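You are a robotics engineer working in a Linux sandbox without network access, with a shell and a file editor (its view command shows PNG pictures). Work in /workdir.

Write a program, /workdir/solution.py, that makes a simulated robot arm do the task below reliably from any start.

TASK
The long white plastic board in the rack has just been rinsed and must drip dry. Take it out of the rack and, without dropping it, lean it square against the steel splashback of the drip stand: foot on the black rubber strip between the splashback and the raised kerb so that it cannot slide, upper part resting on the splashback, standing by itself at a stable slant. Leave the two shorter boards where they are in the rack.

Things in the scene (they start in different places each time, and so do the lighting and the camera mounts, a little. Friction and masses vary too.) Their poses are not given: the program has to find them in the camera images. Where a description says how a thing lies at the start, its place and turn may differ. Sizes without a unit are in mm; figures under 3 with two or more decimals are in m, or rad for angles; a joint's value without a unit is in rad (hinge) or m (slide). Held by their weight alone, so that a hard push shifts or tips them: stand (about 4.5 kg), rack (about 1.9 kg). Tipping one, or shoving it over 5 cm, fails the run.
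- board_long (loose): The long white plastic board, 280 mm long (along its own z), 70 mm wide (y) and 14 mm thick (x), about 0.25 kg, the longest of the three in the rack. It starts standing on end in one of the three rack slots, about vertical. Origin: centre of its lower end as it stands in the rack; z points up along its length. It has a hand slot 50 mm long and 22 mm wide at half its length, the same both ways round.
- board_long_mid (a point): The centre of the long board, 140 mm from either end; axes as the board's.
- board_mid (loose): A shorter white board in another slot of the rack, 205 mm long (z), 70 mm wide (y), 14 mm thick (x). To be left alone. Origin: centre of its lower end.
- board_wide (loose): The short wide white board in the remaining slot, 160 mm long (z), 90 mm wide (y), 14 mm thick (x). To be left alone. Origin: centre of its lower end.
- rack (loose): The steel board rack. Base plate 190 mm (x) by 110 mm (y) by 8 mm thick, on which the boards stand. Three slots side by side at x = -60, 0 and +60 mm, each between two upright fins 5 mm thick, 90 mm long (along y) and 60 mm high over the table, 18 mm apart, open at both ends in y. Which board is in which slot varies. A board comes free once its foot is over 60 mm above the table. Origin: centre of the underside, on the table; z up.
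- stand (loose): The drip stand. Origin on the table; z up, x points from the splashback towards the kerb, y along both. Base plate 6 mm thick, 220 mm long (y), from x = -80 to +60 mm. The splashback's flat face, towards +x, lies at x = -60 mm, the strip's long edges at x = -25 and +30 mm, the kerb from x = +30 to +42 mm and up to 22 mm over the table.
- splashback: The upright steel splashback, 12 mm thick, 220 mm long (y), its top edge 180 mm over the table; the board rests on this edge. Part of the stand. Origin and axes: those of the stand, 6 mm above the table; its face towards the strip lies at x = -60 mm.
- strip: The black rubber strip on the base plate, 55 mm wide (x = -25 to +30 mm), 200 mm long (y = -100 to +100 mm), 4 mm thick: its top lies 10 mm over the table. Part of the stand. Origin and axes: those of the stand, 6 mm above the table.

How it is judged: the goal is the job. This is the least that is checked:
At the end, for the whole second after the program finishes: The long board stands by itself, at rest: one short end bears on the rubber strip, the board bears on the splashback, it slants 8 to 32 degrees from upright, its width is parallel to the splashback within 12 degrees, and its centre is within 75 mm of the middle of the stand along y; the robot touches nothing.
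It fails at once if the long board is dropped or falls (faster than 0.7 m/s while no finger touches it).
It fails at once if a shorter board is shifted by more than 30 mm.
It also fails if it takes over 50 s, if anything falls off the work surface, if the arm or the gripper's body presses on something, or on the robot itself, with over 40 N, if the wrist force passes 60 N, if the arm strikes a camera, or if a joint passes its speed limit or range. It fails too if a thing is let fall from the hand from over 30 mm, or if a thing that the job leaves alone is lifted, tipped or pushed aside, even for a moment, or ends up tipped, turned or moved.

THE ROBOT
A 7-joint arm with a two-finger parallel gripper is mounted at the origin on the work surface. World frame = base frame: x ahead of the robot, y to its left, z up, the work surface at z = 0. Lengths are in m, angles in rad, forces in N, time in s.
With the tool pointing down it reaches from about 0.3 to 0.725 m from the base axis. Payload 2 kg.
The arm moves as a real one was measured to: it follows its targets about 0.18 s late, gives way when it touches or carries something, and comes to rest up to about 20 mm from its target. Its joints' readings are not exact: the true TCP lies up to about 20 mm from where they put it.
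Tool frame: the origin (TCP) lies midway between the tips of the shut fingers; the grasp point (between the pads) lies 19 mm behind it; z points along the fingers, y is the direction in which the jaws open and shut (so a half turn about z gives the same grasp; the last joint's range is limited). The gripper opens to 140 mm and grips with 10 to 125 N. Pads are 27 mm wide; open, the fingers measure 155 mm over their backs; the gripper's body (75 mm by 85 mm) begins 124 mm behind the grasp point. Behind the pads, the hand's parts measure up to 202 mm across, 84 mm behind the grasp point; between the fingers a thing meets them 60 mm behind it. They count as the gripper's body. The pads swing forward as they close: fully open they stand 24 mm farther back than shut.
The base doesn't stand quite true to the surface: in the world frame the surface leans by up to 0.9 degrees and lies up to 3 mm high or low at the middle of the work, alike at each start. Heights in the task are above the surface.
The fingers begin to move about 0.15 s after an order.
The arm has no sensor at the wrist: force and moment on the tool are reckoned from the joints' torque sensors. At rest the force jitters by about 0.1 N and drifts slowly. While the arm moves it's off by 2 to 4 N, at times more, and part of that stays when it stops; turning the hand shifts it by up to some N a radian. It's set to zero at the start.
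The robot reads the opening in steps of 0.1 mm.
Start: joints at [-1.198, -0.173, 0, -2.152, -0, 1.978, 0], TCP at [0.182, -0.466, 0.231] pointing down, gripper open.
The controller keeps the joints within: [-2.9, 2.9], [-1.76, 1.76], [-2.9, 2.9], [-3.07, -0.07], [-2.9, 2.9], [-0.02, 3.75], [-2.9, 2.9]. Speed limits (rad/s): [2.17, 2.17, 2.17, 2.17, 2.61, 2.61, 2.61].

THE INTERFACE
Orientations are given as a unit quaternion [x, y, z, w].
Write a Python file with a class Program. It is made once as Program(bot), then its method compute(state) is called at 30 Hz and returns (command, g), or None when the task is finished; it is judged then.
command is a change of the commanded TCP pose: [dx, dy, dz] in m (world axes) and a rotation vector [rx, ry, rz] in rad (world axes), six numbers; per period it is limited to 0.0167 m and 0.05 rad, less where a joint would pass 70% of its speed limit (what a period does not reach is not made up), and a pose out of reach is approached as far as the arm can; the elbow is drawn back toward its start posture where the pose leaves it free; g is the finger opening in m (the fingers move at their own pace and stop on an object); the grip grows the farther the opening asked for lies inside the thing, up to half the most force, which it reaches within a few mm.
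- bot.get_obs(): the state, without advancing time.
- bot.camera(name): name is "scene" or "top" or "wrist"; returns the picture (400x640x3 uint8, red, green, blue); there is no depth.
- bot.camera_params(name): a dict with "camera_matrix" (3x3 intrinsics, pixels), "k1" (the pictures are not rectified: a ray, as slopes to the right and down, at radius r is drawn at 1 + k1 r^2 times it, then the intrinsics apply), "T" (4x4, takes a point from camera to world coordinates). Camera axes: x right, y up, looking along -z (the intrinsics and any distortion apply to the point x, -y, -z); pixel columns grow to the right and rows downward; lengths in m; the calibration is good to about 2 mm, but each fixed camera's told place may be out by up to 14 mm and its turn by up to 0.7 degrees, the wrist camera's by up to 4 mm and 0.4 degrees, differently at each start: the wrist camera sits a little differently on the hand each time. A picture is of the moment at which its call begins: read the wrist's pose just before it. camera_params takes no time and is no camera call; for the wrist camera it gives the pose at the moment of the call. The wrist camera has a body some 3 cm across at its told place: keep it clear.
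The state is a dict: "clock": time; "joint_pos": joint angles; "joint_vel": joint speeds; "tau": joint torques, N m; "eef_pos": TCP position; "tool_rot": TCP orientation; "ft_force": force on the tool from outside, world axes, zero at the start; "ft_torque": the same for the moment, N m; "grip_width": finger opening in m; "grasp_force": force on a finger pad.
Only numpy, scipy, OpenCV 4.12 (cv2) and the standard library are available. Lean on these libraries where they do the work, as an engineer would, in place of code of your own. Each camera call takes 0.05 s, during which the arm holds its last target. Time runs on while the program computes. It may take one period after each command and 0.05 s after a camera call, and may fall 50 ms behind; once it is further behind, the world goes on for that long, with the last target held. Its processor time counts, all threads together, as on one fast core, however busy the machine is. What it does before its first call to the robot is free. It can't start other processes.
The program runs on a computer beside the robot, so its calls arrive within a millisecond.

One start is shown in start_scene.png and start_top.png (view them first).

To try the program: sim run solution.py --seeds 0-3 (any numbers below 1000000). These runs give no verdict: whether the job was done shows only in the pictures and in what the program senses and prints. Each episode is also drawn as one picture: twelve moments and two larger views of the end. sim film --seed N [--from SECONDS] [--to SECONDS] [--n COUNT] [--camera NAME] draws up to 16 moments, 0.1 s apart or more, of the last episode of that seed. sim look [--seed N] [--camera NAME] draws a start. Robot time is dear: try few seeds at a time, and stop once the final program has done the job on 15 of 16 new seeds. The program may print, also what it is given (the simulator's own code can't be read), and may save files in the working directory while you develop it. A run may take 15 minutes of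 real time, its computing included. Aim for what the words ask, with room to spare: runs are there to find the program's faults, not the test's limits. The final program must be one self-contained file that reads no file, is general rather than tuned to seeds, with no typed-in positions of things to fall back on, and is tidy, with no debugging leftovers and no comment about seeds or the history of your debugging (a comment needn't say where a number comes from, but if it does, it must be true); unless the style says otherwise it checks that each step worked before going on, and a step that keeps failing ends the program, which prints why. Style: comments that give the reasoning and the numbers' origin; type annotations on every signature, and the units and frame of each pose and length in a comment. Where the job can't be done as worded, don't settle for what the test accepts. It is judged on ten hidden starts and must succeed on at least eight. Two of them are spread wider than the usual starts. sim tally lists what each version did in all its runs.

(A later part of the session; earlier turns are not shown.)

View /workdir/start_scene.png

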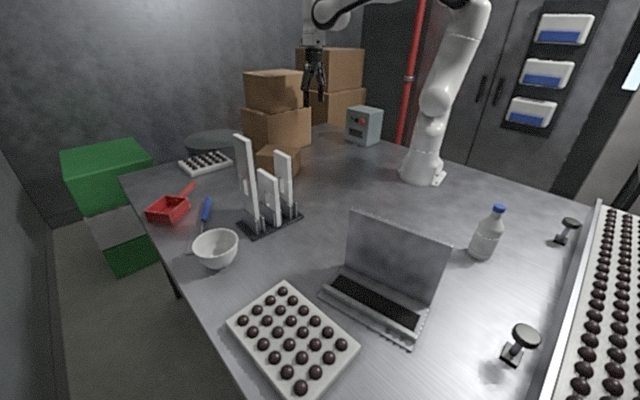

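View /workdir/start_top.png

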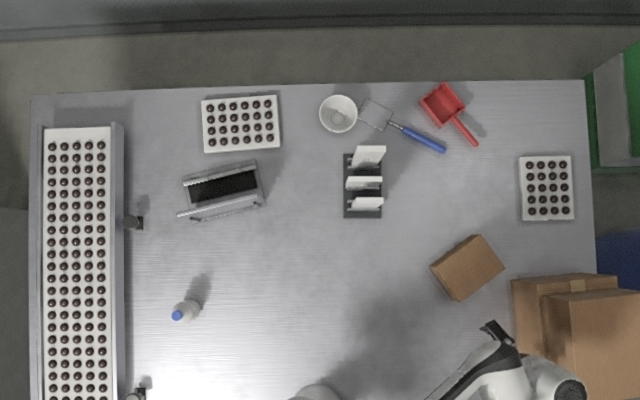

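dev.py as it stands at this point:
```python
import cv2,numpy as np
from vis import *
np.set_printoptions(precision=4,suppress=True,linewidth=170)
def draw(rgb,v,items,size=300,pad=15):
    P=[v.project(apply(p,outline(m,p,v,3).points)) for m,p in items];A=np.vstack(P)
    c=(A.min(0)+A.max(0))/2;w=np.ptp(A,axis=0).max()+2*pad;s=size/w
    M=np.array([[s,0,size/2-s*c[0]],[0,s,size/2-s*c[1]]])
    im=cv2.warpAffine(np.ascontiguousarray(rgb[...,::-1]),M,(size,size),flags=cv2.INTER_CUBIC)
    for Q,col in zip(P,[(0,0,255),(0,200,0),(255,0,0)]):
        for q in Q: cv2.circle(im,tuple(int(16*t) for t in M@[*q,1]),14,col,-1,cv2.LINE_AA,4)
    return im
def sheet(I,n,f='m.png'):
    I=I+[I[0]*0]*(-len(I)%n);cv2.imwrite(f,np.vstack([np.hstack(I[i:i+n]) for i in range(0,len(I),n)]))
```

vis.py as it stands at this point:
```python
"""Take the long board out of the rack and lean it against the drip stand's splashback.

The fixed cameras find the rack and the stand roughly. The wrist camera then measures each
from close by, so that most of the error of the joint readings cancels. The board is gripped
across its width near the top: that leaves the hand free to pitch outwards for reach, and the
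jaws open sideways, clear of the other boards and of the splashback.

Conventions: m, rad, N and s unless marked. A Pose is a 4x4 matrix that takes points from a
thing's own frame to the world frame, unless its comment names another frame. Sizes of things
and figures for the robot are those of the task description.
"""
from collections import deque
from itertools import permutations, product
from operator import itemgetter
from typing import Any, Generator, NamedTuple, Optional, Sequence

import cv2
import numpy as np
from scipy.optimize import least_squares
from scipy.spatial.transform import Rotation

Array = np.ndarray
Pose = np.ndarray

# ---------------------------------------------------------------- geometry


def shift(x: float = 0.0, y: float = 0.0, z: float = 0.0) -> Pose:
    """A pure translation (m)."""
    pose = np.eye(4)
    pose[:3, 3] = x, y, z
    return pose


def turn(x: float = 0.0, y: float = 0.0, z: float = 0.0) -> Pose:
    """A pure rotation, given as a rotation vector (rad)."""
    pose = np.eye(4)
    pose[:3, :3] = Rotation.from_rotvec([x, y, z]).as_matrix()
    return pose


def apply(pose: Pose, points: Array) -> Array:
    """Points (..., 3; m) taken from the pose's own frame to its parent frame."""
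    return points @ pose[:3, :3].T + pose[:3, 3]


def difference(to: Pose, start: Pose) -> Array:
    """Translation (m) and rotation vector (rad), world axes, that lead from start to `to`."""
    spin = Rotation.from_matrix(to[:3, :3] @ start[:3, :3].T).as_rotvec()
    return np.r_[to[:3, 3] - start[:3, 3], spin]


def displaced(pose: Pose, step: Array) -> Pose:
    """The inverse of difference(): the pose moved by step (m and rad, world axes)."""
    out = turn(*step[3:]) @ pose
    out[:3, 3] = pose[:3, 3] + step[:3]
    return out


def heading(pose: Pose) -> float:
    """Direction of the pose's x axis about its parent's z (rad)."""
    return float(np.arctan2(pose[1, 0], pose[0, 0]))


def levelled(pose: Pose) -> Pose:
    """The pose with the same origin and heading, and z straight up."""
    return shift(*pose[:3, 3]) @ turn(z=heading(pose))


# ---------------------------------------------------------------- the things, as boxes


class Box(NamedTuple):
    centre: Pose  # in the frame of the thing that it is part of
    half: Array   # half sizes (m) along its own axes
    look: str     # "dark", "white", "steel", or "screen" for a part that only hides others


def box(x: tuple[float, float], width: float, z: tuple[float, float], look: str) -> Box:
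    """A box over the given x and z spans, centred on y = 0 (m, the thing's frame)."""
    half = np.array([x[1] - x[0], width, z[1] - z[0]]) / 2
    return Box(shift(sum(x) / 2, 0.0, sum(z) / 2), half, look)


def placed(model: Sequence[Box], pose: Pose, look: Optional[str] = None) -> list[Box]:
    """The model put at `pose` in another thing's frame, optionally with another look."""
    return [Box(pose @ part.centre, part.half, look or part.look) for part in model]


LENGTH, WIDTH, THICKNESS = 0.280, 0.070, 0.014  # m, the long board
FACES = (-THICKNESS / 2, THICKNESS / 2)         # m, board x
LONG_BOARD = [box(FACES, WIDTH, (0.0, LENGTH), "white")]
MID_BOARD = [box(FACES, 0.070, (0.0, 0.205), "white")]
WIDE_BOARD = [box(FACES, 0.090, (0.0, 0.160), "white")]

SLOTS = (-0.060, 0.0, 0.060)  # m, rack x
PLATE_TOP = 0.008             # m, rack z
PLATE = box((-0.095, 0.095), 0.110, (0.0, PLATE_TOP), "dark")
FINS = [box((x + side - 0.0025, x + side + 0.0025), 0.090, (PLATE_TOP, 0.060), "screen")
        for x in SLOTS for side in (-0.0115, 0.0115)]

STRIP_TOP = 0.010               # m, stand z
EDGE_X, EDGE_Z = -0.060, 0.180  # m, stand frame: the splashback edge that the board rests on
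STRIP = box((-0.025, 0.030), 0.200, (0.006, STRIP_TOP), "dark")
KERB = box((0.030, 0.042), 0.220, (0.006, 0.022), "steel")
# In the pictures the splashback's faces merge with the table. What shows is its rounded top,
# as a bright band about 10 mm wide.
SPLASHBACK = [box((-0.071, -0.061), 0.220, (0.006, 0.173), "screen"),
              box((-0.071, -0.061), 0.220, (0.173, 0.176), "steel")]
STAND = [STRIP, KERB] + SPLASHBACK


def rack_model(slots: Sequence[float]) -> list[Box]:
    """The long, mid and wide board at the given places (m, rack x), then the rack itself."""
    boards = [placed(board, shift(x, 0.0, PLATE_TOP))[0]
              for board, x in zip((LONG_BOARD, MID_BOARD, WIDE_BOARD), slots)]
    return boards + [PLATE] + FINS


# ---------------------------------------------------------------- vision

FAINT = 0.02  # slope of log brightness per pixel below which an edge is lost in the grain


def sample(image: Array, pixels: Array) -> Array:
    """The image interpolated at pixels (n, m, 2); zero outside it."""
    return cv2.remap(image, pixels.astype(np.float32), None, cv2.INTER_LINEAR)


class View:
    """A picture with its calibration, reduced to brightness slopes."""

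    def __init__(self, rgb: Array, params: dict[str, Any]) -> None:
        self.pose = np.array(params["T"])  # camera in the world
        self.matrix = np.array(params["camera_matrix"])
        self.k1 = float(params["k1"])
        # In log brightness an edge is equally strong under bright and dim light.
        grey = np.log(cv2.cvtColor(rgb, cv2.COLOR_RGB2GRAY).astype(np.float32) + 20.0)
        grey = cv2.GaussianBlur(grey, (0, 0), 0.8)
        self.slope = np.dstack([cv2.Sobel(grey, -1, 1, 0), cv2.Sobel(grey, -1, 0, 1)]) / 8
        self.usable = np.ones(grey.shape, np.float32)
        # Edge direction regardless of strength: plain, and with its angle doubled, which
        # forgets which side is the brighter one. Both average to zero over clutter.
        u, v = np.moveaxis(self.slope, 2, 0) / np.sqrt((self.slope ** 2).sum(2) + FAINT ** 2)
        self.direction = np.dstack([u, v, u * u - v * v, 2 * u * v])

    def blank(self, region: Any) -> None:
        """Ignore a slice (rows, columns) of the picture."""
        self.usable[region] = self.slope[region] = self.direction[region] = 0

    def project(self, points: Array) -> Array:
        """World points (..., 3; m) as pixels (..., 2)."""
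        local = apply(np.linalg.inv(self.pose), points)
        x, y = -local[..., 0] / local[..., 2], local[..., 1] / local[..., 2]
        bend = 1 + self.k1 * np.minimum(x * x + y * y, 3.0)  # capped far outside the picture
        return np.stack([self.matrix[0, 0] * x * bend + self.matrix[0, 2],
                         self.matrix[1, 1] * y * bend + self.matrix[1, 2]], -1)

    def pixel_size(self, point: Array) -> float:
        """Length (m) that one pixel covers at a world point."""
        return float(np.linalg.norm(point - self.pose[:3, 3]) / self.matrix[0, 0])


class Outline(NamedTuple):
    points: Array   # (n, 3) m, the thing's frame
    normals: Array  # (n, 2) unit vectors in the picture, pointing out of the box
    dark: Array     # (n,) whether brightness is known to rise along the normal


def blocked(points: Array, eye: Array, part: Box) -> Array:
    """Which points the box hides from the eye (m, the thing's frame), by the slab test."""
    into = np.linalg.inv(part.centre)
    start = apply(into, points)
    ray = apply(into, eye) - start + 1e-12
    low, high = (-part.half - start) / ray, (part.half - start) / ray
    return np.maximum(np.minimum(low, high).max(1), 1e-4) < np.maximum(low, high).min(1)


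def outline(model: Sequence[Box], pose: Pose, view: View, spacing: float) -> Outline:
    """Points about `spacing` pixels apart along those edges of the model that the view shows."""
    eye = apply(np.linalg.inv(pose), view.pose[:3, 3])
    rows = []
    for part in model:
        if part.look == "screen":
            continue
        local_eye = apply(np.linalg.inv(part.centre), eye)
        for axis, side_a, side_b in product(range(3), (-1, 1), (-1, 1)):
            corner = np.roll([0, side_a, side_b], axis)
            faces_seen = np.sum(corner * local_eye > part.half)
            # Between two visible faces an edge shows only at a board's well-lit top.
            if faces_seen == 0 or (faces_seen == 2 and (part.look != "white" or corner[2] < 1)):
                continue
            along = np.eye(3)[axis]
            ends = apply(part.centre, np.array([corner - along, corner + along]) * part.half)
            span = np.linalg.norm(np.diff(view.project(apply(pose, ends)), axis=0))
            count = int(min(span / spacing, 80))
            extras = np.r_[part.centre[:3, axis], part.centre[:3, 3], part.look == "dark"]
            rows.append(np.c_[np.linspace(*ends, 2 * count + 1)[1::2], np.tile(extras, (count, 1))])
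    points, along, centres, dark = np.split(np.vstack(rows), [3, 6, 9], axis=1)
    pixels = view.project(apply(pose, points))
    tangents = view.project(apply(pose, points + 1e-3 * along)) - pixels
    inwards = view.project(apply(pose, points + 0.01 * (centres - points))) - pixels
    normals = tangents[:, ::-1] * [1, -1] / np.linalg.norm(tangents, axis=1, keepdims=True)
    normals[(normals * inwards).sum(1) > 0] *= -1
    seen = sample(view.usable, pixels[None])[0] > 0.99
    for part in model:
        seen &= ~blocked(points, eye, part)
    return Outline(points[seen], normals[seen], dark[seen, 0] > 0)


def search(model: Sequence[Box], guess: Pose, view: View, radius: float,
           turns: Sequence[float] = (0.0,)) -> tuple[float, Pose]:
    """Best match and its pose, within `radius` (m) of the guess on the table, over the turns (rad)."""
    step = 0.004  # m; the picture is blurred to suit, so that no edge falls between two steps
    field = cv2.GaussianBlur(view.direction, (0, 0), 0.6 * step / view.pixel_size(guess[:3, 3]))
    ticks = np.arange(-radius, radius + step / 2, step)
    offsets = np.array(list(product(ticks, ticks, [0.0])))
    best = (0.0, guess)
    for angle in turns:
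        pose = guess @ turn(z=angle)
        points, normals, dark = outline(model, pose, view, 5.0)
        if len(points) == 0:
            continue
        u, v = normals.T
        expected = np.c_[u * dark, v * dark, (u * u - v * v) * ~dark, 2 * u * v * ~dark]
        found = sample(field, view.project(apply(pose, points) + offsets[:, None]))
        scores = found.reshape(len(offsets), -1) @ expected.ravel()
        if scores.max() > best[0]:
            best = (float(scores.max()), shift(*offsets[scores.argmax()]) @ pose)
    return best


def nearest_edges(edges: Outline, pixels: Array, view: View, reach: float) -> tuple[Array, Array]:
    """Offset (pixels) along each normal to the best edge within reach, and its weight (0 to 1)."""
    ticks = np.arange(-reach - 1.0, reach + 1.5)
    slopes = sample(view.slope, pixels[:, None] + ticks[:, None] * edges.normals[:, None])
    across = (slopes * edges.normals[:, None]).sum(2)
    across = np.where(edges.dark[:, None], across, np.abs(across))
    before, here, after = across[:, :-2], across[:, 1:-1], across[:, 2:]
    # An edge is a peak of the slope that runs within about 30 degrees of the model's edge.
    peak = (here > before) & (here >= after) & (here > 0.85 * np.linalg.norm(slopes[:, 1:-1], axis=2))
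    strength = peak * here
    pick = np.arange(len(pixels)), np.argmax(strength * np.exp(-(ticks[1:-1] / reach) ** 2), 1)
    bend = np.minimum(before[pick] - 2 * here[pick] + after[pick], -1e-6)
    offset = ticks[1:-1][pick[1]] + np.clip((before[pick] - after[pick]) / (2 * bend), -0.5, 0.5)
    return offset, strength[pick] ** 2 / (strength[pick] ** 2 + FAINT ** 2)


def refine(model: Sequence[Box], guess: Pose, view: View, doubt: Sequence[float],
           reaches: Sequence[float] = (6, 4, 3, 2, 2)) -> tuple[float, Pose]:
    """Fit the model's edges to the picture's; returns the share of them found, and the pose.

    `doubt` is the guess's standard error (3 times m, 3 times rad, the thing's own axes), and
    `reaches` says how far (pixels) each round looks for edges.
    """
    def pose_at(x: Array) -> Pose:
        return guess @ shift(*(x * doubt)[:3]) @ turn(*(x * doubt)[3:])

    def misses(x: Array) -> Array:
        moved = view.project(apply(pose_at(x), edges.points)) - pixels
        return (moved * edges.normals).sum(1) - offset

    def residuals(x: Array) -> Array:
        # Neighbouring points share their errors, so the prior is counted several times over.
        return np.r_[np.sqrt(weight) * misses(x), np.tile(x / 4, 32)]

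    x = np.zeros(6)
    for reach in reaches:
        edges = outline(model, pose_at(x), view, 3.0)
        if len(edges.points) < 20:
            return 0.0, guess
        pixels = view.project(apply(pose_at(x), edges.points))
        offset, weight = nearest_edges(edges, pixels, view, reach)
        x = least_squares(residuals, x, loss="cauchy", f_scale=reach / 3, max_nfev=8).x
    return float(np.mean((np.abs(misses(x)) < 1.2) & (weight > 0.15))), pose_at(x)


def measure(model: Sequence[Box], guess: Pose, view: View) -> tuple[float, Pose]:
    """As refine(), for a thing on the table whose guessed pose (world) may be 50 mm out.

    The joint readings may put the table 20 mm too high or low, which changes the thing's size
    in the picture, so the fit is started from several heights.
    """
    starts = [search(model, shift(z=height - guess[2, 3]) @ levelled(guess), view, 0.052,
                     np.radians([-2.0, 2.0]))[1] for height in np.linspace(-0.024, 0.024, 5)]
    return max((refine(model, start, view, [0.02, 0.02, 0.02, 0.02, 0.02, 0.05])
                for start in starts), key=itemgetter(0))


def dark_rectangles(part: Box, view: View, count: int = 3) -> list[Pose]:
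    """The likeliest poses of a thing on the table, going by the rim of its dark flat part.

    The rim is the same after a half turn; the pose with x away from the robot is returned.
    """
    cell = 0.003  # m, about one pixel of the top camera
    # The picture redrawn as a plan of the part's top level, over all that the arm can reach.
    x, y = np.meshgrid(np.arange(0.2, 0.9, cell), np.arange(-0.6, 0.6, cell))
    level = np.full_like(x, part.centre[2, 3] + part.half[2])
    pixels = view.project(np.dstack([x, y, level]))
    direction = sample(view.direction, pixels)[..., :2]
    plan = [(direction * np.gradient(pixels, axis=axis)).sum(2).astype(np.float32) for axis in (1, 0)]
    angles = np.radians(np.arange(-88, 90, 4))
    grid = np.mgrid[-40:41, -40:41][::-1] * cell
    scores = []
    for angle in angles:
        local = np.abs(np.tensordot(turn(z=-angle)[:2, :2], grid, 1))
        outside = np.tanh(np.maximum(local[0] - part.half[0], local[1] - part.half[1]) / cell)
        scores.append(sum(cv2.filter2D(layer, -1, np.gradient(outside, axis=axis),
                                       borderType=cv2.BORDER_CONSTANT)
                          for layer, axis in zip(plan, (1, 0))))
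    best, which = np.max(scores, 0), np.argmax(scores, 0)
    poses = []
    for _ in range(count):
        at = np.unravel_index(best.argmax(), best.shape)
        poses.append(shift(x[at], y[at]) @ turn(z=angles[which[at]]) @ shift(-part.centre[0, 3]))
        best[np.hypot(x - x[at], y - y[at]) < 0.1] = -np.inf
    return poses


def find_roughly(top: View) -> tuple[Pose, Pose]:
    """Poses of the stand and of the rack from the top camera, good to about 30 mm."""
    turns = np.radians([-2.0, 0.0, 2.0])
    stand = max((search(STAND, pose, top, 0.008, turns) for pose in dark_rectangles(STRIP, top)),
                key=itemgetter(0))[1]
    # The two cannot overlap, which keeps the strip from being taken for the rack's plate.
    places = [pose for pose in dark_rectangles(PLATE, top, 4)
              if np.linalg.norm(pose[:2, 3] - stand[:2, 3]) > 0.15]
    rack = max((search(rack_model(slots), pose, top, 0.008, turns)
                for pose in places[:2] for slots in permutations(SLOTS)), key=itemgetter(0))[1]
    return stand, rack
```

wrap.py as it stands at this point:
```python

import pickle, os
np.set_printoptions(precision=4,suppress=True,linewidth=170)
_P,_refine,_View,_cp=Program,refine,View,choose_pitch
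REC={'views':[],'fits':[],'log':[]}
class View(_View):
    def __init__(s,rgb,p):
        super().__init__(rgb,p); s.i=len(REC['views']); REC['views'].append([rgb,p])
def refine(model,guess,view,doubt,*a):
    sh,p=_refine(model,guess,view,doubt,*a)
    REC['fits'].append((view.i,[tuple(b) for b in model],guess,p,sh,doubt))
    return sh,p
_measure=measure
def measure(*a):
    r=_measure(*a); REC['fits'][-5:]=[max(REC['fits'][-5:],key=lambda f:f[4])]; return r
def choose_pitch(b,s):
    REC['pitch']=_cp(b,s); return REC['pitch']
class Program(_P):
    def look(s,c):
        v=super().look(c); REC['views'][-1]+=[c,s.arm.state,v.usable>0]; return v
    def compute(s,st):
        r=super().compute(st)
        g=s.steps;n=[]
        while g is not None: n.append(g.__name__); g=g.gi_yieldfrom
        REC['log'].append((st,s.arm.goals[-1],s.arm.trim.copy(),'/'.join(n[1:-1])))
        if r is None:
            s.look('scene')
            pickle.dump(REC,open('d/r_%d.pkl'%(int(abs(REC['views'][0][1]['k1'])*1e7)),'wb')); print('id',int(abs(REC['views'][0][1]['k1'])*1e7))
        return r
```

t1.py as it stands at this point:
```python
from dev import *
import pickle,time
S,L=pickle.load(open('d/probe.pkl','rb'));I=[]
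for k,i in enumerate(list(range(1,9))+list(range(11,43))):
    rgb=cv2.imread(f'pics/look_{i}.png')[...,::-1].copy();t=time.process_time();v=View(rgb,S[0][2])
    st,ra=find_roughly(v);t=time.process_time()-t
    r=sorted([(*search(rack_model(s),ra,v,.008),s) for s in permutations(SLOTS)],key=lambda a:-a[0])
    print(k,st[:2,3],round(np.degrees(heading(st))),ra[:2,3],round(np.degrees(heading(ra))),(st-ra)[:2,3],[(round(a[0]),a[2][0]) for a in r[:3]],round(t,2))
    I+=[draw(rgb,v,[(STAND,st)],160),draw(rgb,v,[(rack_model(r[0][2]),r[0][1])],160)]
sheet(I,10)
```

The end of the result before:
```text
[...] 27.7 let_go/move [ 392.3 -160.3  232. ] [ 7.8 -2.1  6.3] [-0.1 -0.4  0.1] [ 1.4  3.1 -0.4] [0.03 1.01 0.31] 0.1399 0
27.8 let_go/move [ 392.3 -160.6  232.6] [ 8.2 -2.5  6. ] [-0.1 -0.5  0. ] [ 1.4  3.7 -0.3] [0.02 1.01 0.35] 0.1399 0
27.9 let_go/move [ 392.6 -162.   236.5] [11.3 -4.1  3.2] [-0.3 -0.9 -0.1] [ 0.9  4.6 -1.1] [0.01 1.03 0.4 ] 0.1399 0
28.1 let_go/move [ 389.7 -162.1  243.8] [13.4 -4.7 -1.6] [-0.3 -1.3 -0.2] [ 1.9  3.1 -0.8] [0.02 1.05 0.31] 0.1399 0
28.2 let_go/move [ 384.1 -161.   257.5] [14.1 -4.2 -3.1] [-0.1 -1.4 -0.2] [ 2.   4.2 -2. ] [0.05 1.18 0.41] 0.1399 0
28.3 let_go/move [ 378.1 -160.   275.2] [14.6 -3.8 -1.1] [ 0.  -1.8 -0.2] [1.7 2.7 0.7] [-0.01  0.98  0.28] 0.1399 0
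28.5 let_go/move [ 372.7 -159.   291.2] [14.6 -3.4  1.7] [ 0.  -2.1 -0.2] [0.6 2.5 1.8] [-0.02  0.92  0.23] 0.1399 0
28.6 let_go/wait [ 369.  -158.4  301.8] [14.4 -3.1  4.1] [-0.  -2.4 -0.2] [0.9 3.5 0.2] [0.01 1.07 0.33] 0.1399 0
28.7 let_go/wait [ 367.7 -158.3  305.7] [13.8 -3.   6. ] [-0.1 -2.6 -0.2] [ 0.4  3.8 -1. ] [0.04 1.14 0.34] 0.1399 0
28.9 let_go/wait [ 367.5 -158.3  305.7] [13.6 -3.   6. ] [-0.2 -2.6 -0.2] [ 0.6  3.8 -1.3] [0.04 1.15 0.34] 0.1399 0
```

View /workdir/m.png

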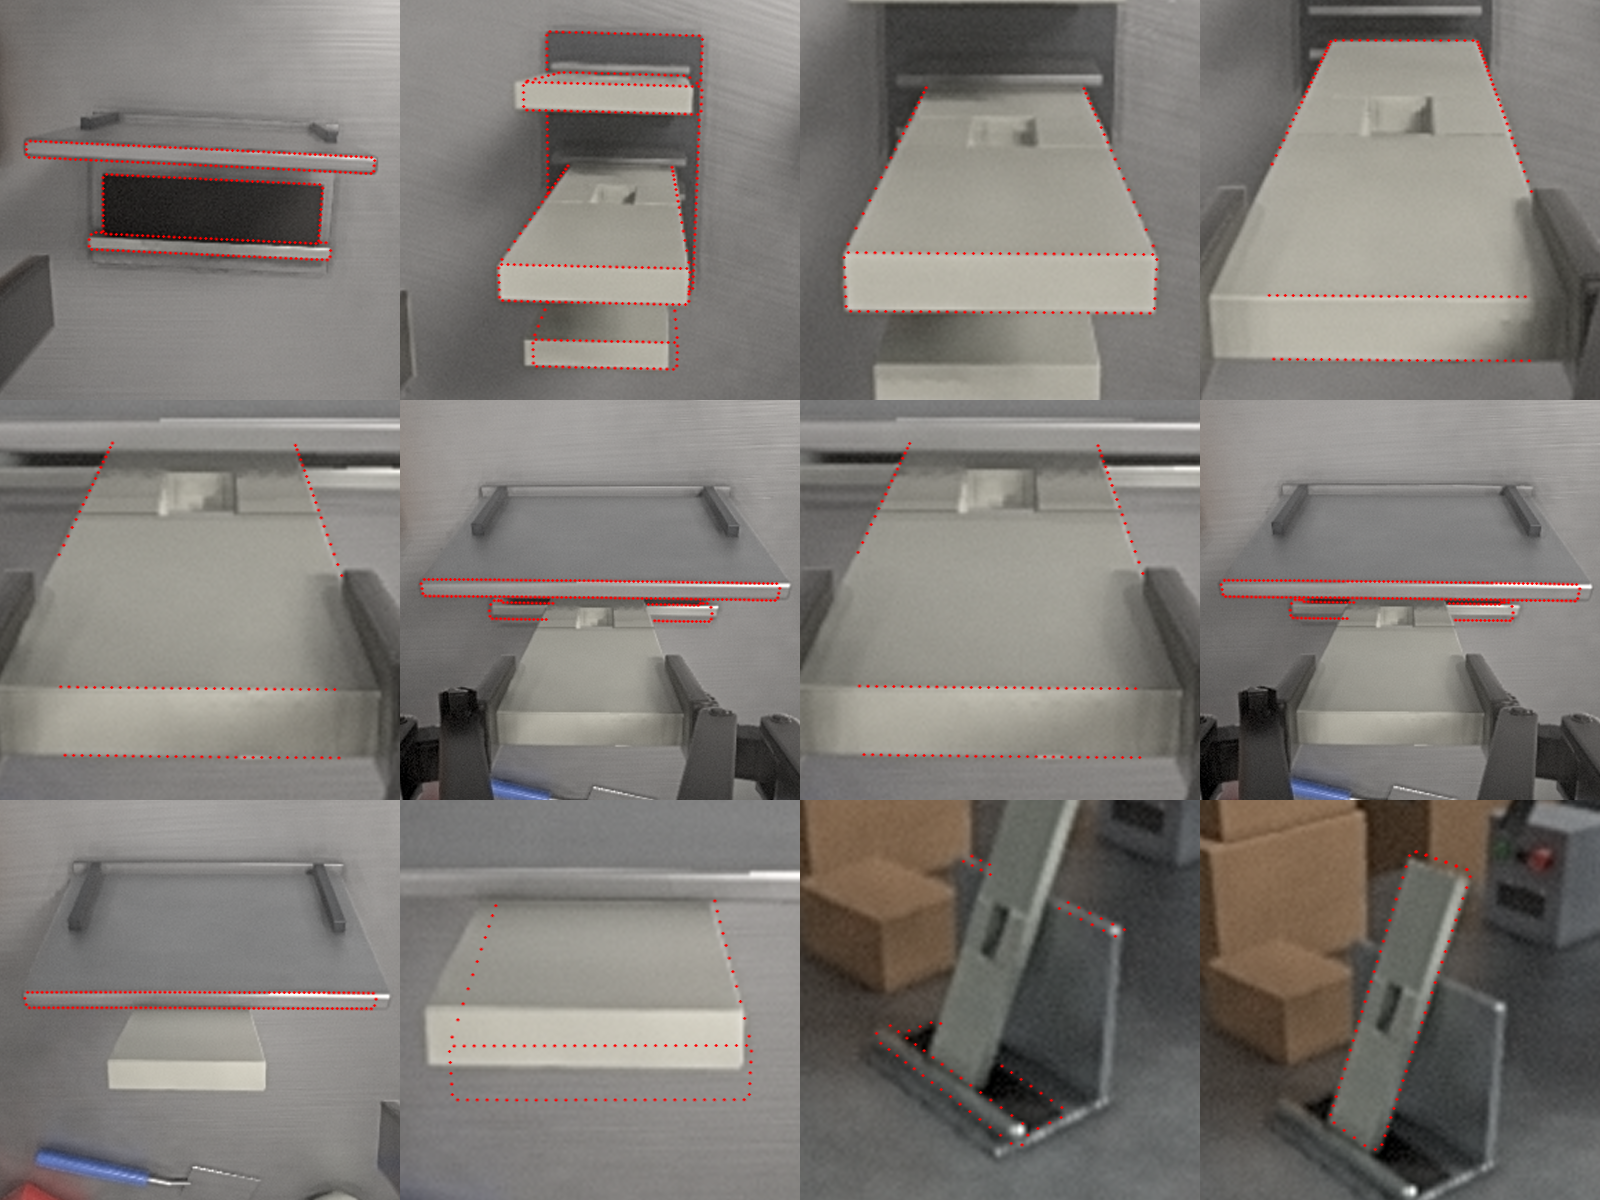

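```bash
cd /workdir; mv d/r_865313.pkl d/r_1.pkl; python3 - <<'E'
def rep(s,a,b):
    assert a in s,a
    return s.replace(a,b)
s=open('vis.py').read()
s=rep(s,'''        # In log brightness an edge is equally strong under bright and dim light.
        grey = np.log(cv2.cvtColor(rgb, cv2.COLOR_RGB2GRAY).astype(np.float32) + 20.0)
        grey = cv2.GaussianBlur(grey, (0, 0), 0.8)
''','''        grey = cv2.cvtColor(rgb, cv2.COLOR_RGB2GRAY).astype(np.float32)
        grey = cv2.GaussianBlur(grey, (0, 0), 0.8)
''')
s=rep(s,'''        self.usable = np''','''        # Relative to the brightness around it, an edge is as strong in dim light as in bright.
        self.slope /= cv2.GaussianBlur(grey, (0, 0), 6.0)[..., None] + 20.0
        self.usable = np''')
s=rep(s,"slope of log brightness per pixel","relative change of brightness per pixel")
s=rep(s,'''            count = int(min(span / spacing, 80))
''','''            # Short edges get more than their share: it is the ends that fix a long thing's size.
            count = int(density * np.sqrt(min(span, 50.0)))
''')
s=rep(s,'''spacing: float) -> Outline:
    """Points about `spacing` pixels apart along those edges of the model that the view shows."""''','''density: float) -> Outline:
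    """Points along those edges of the model at `pose` that the view shows; more with `density`."""''')
s=rep(s,"view, 5.0)","view, 1.5)")
s=rep(s,'''        # Neighbouring points share their errors, so the prior is counted several times over.
        return np.r_[np.sqrt(weight) * misses(x), np.tile(x / 4, 32)]
''','''        # A Cauchy loss for the edges, as some are false. The guess counts double, because
        # neighbouring points share their errors and so overstate their case.
        miss, scale = misses(x), reach / 3
        return np.r_[np.sign(miss) * scale * np.sqrt(weight * np.log1p((miss / scale) ** 2)), 2 * x]
''')
s=rep(s,', loss="cauchy", f_scale=reach / 3, max_nfev=8',', max_nfev=8')
open('vis.py','w').write(s)
s=open('wrap.py').read()
s=rep(s,"['k1'])*1e7","['T'][0,3])*1e7")
open('wrap.py','w').write(s)
E
cat > t3.py <<'E'
from dev import *
import pickle,time
R=pickle.load(open('d/r_1.pkl','rb'));S,L=pickle.load(open('d/probe.pkl','rb'))
def V(i):
    rgb,par,c,st,us=R['views'][i];v=View(rgb,par);v.blank(~us);return v
st,ra=find_roughly(V(0));I=[]
st0,_=find_roughly(View(S[0][3],S[0][2]))
for rgb,v,g0 in [(R['views'][2][0],V(2),st),(S[9][3],View(S[9][3],S[9][2]),st0),(S[12][3],View(S[12][3],S[12][2]),st0),(S[1][3],View(S[1][3],S[1][2]),st0)]:
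  for h in np.linspace(-.024,.024,5):
    sc,g=search(STAND,shift(z=h)@g0,v,.052,np.radians([-2,2]));sh,p=refine(STAND,g,v,[.02]*5+[.05]);print(round(h,3),round(sc),round(sh,2),p[:3,3],p[:3,2])
  I.append(draw(rgb,v,[(STAND,measure(STAND,g0,v)[1])],700))
for s in permutations(SLOTS): 
    sh,p=measure(rack_model(s),ra,V(3));print(s,[round(search(rack_model(s),ra,V(i),r)[0]) for i,r in [(0,.008),(1,.048),(3,.048)]],sh,p[:3,3],p[:3,2])
for i,m,g,p,sh,d in R['fits'][2:5]:
    s2,p2=refine([Box(*b) for b in m],g,V(i),np.array(d)*2);print(sh,s2,difference(p2,p))
sheet(I,2)
E
OMP_NUM_THREADS=1 python3 t3.py
```

View /workdir/m.png

```text
-0.024 35 0.48 [ 0.4785 -0.1803 -0.0399] [ 0.0061 -0.0115  0.9999]
-0.012 32 0.65 [ 0.4669 -0.1681  0.0044] [ 0.0363 -0.0026  0.9993]
0.0 41 0.66 [ 0.467  -0.1678  0.0046] [-0.0083  0.0145  0.9999]
0.012 51 0.69 [ 0.4668 -0.1677  0.0052] [-0.0078  0.0158  0.9998]
0.024 49 0.66 [ 0.4668 -0.1677  0.0057] [-0.0084  0.0141  0.9999]
-0.024 39 0.67 [0.6592 0.2294 0.0113] [0.0298 0.0058 0.9995]
-0.012 40 0.67 [0.6591 0.2295 0.0116] [0.0296 0.0051 0.9995]
0.0 43 0.67 [0.6591 0.2295 0.0121] [0.0296 0.0048 0.9995]
0.012 52 0.66 [0.659  0.2295 0.0125] [0.0296 0.0049 0.9996]
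0.024 52 0.66 [0.6589 0.2296 0.0126] [-0.0127  0.0065  0.9999]
-0.024 37 0.64 [ 0.6557  0.2358 -0.0199] [0.0227 0.0122 0.9997]
-0.012 38 0.64 [ 0.6557  0.2358 -0.0197] [0.0228 0.0122 0.9997]
0.0 39 0.69 [0.6575 0.2329 0.012 ] [-0.0132  0.0063  0.9999]
0.012 46 0.68 [0.6572 0.2328 0.0129] [-0.0103 -0.0021  0.9999]
0.024 49 0.7 [0.6573 0.2329 0.0125] [-0.0125  0.0058  0.9999]
-0.024 31 0.59 [0.6354 0.2448 0.0115] [ 0.0023 -0.0067  1.    ]
-0.012 34 0.68 [0.6386 0.2459 0.0159] [-0.0048 -0.0117  0.9999]
0.0 39 0.69 [0.6393 0.2461 0.0165] [-0.0055 -0.0103  0.9999]
0.012 48 0.69 [0.6396 0.2462 0.0168] [-0.0048 -0.0098  0.9999]
0.024 49 0.7 [0.6401 0.2463 0.0173] [-0.0047 -0.0107  0.9999]
(-0.06, 0.0, 0.06) [72, 27, 43] 0.5701492537313433 [ 0.4527  0.2161 -0.024 ] [-0.0113  0.0107  0.9999]
(-0.06, 0.06, 0.0) [79, 61, 43] 0.4716417910447761 [0.48   0.2211 0.0079] [-0.008  -0.0157  0.9998]
(0.0, -0.06, 0.06) [80, 41, 47] 0.6153846153846154 [ 0.48    0.2236 -0.0362] [-0.0206 -0.0032  0.9998]
(0.0, 0.06, -0.06) [92, 69, 55] 0.7764350453172205 [0.4801 0.2212 0.0127] [-0.0277  0.0029  0.9996]
(0.06, -0.06, 0.0) [70, 39, 44] 0.5087719298245614 [ 0.4527  0.2157 -0.0102] [-0.0129  0.0193  0.9997]
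(0.06, 0.0, -0.06) [76, 39, 45] 0.4542857142857143 [0.4801 0.2205 0.0442] [-0.0391  0.0118  0.9992]
0.975 1.0 [ 0.0001  0.0002  0.0002  0.0008 -0.0008 -0.0001]
0.9705882352941176 0.9764705882352941 [ 0.     -0.     -0.      0.0005 -0.0002  0.0004]
0.8252427184466019 0.8148148148148148 [-0.     -0.0001  0.      0.0009 -0.0002  0.    ]
```

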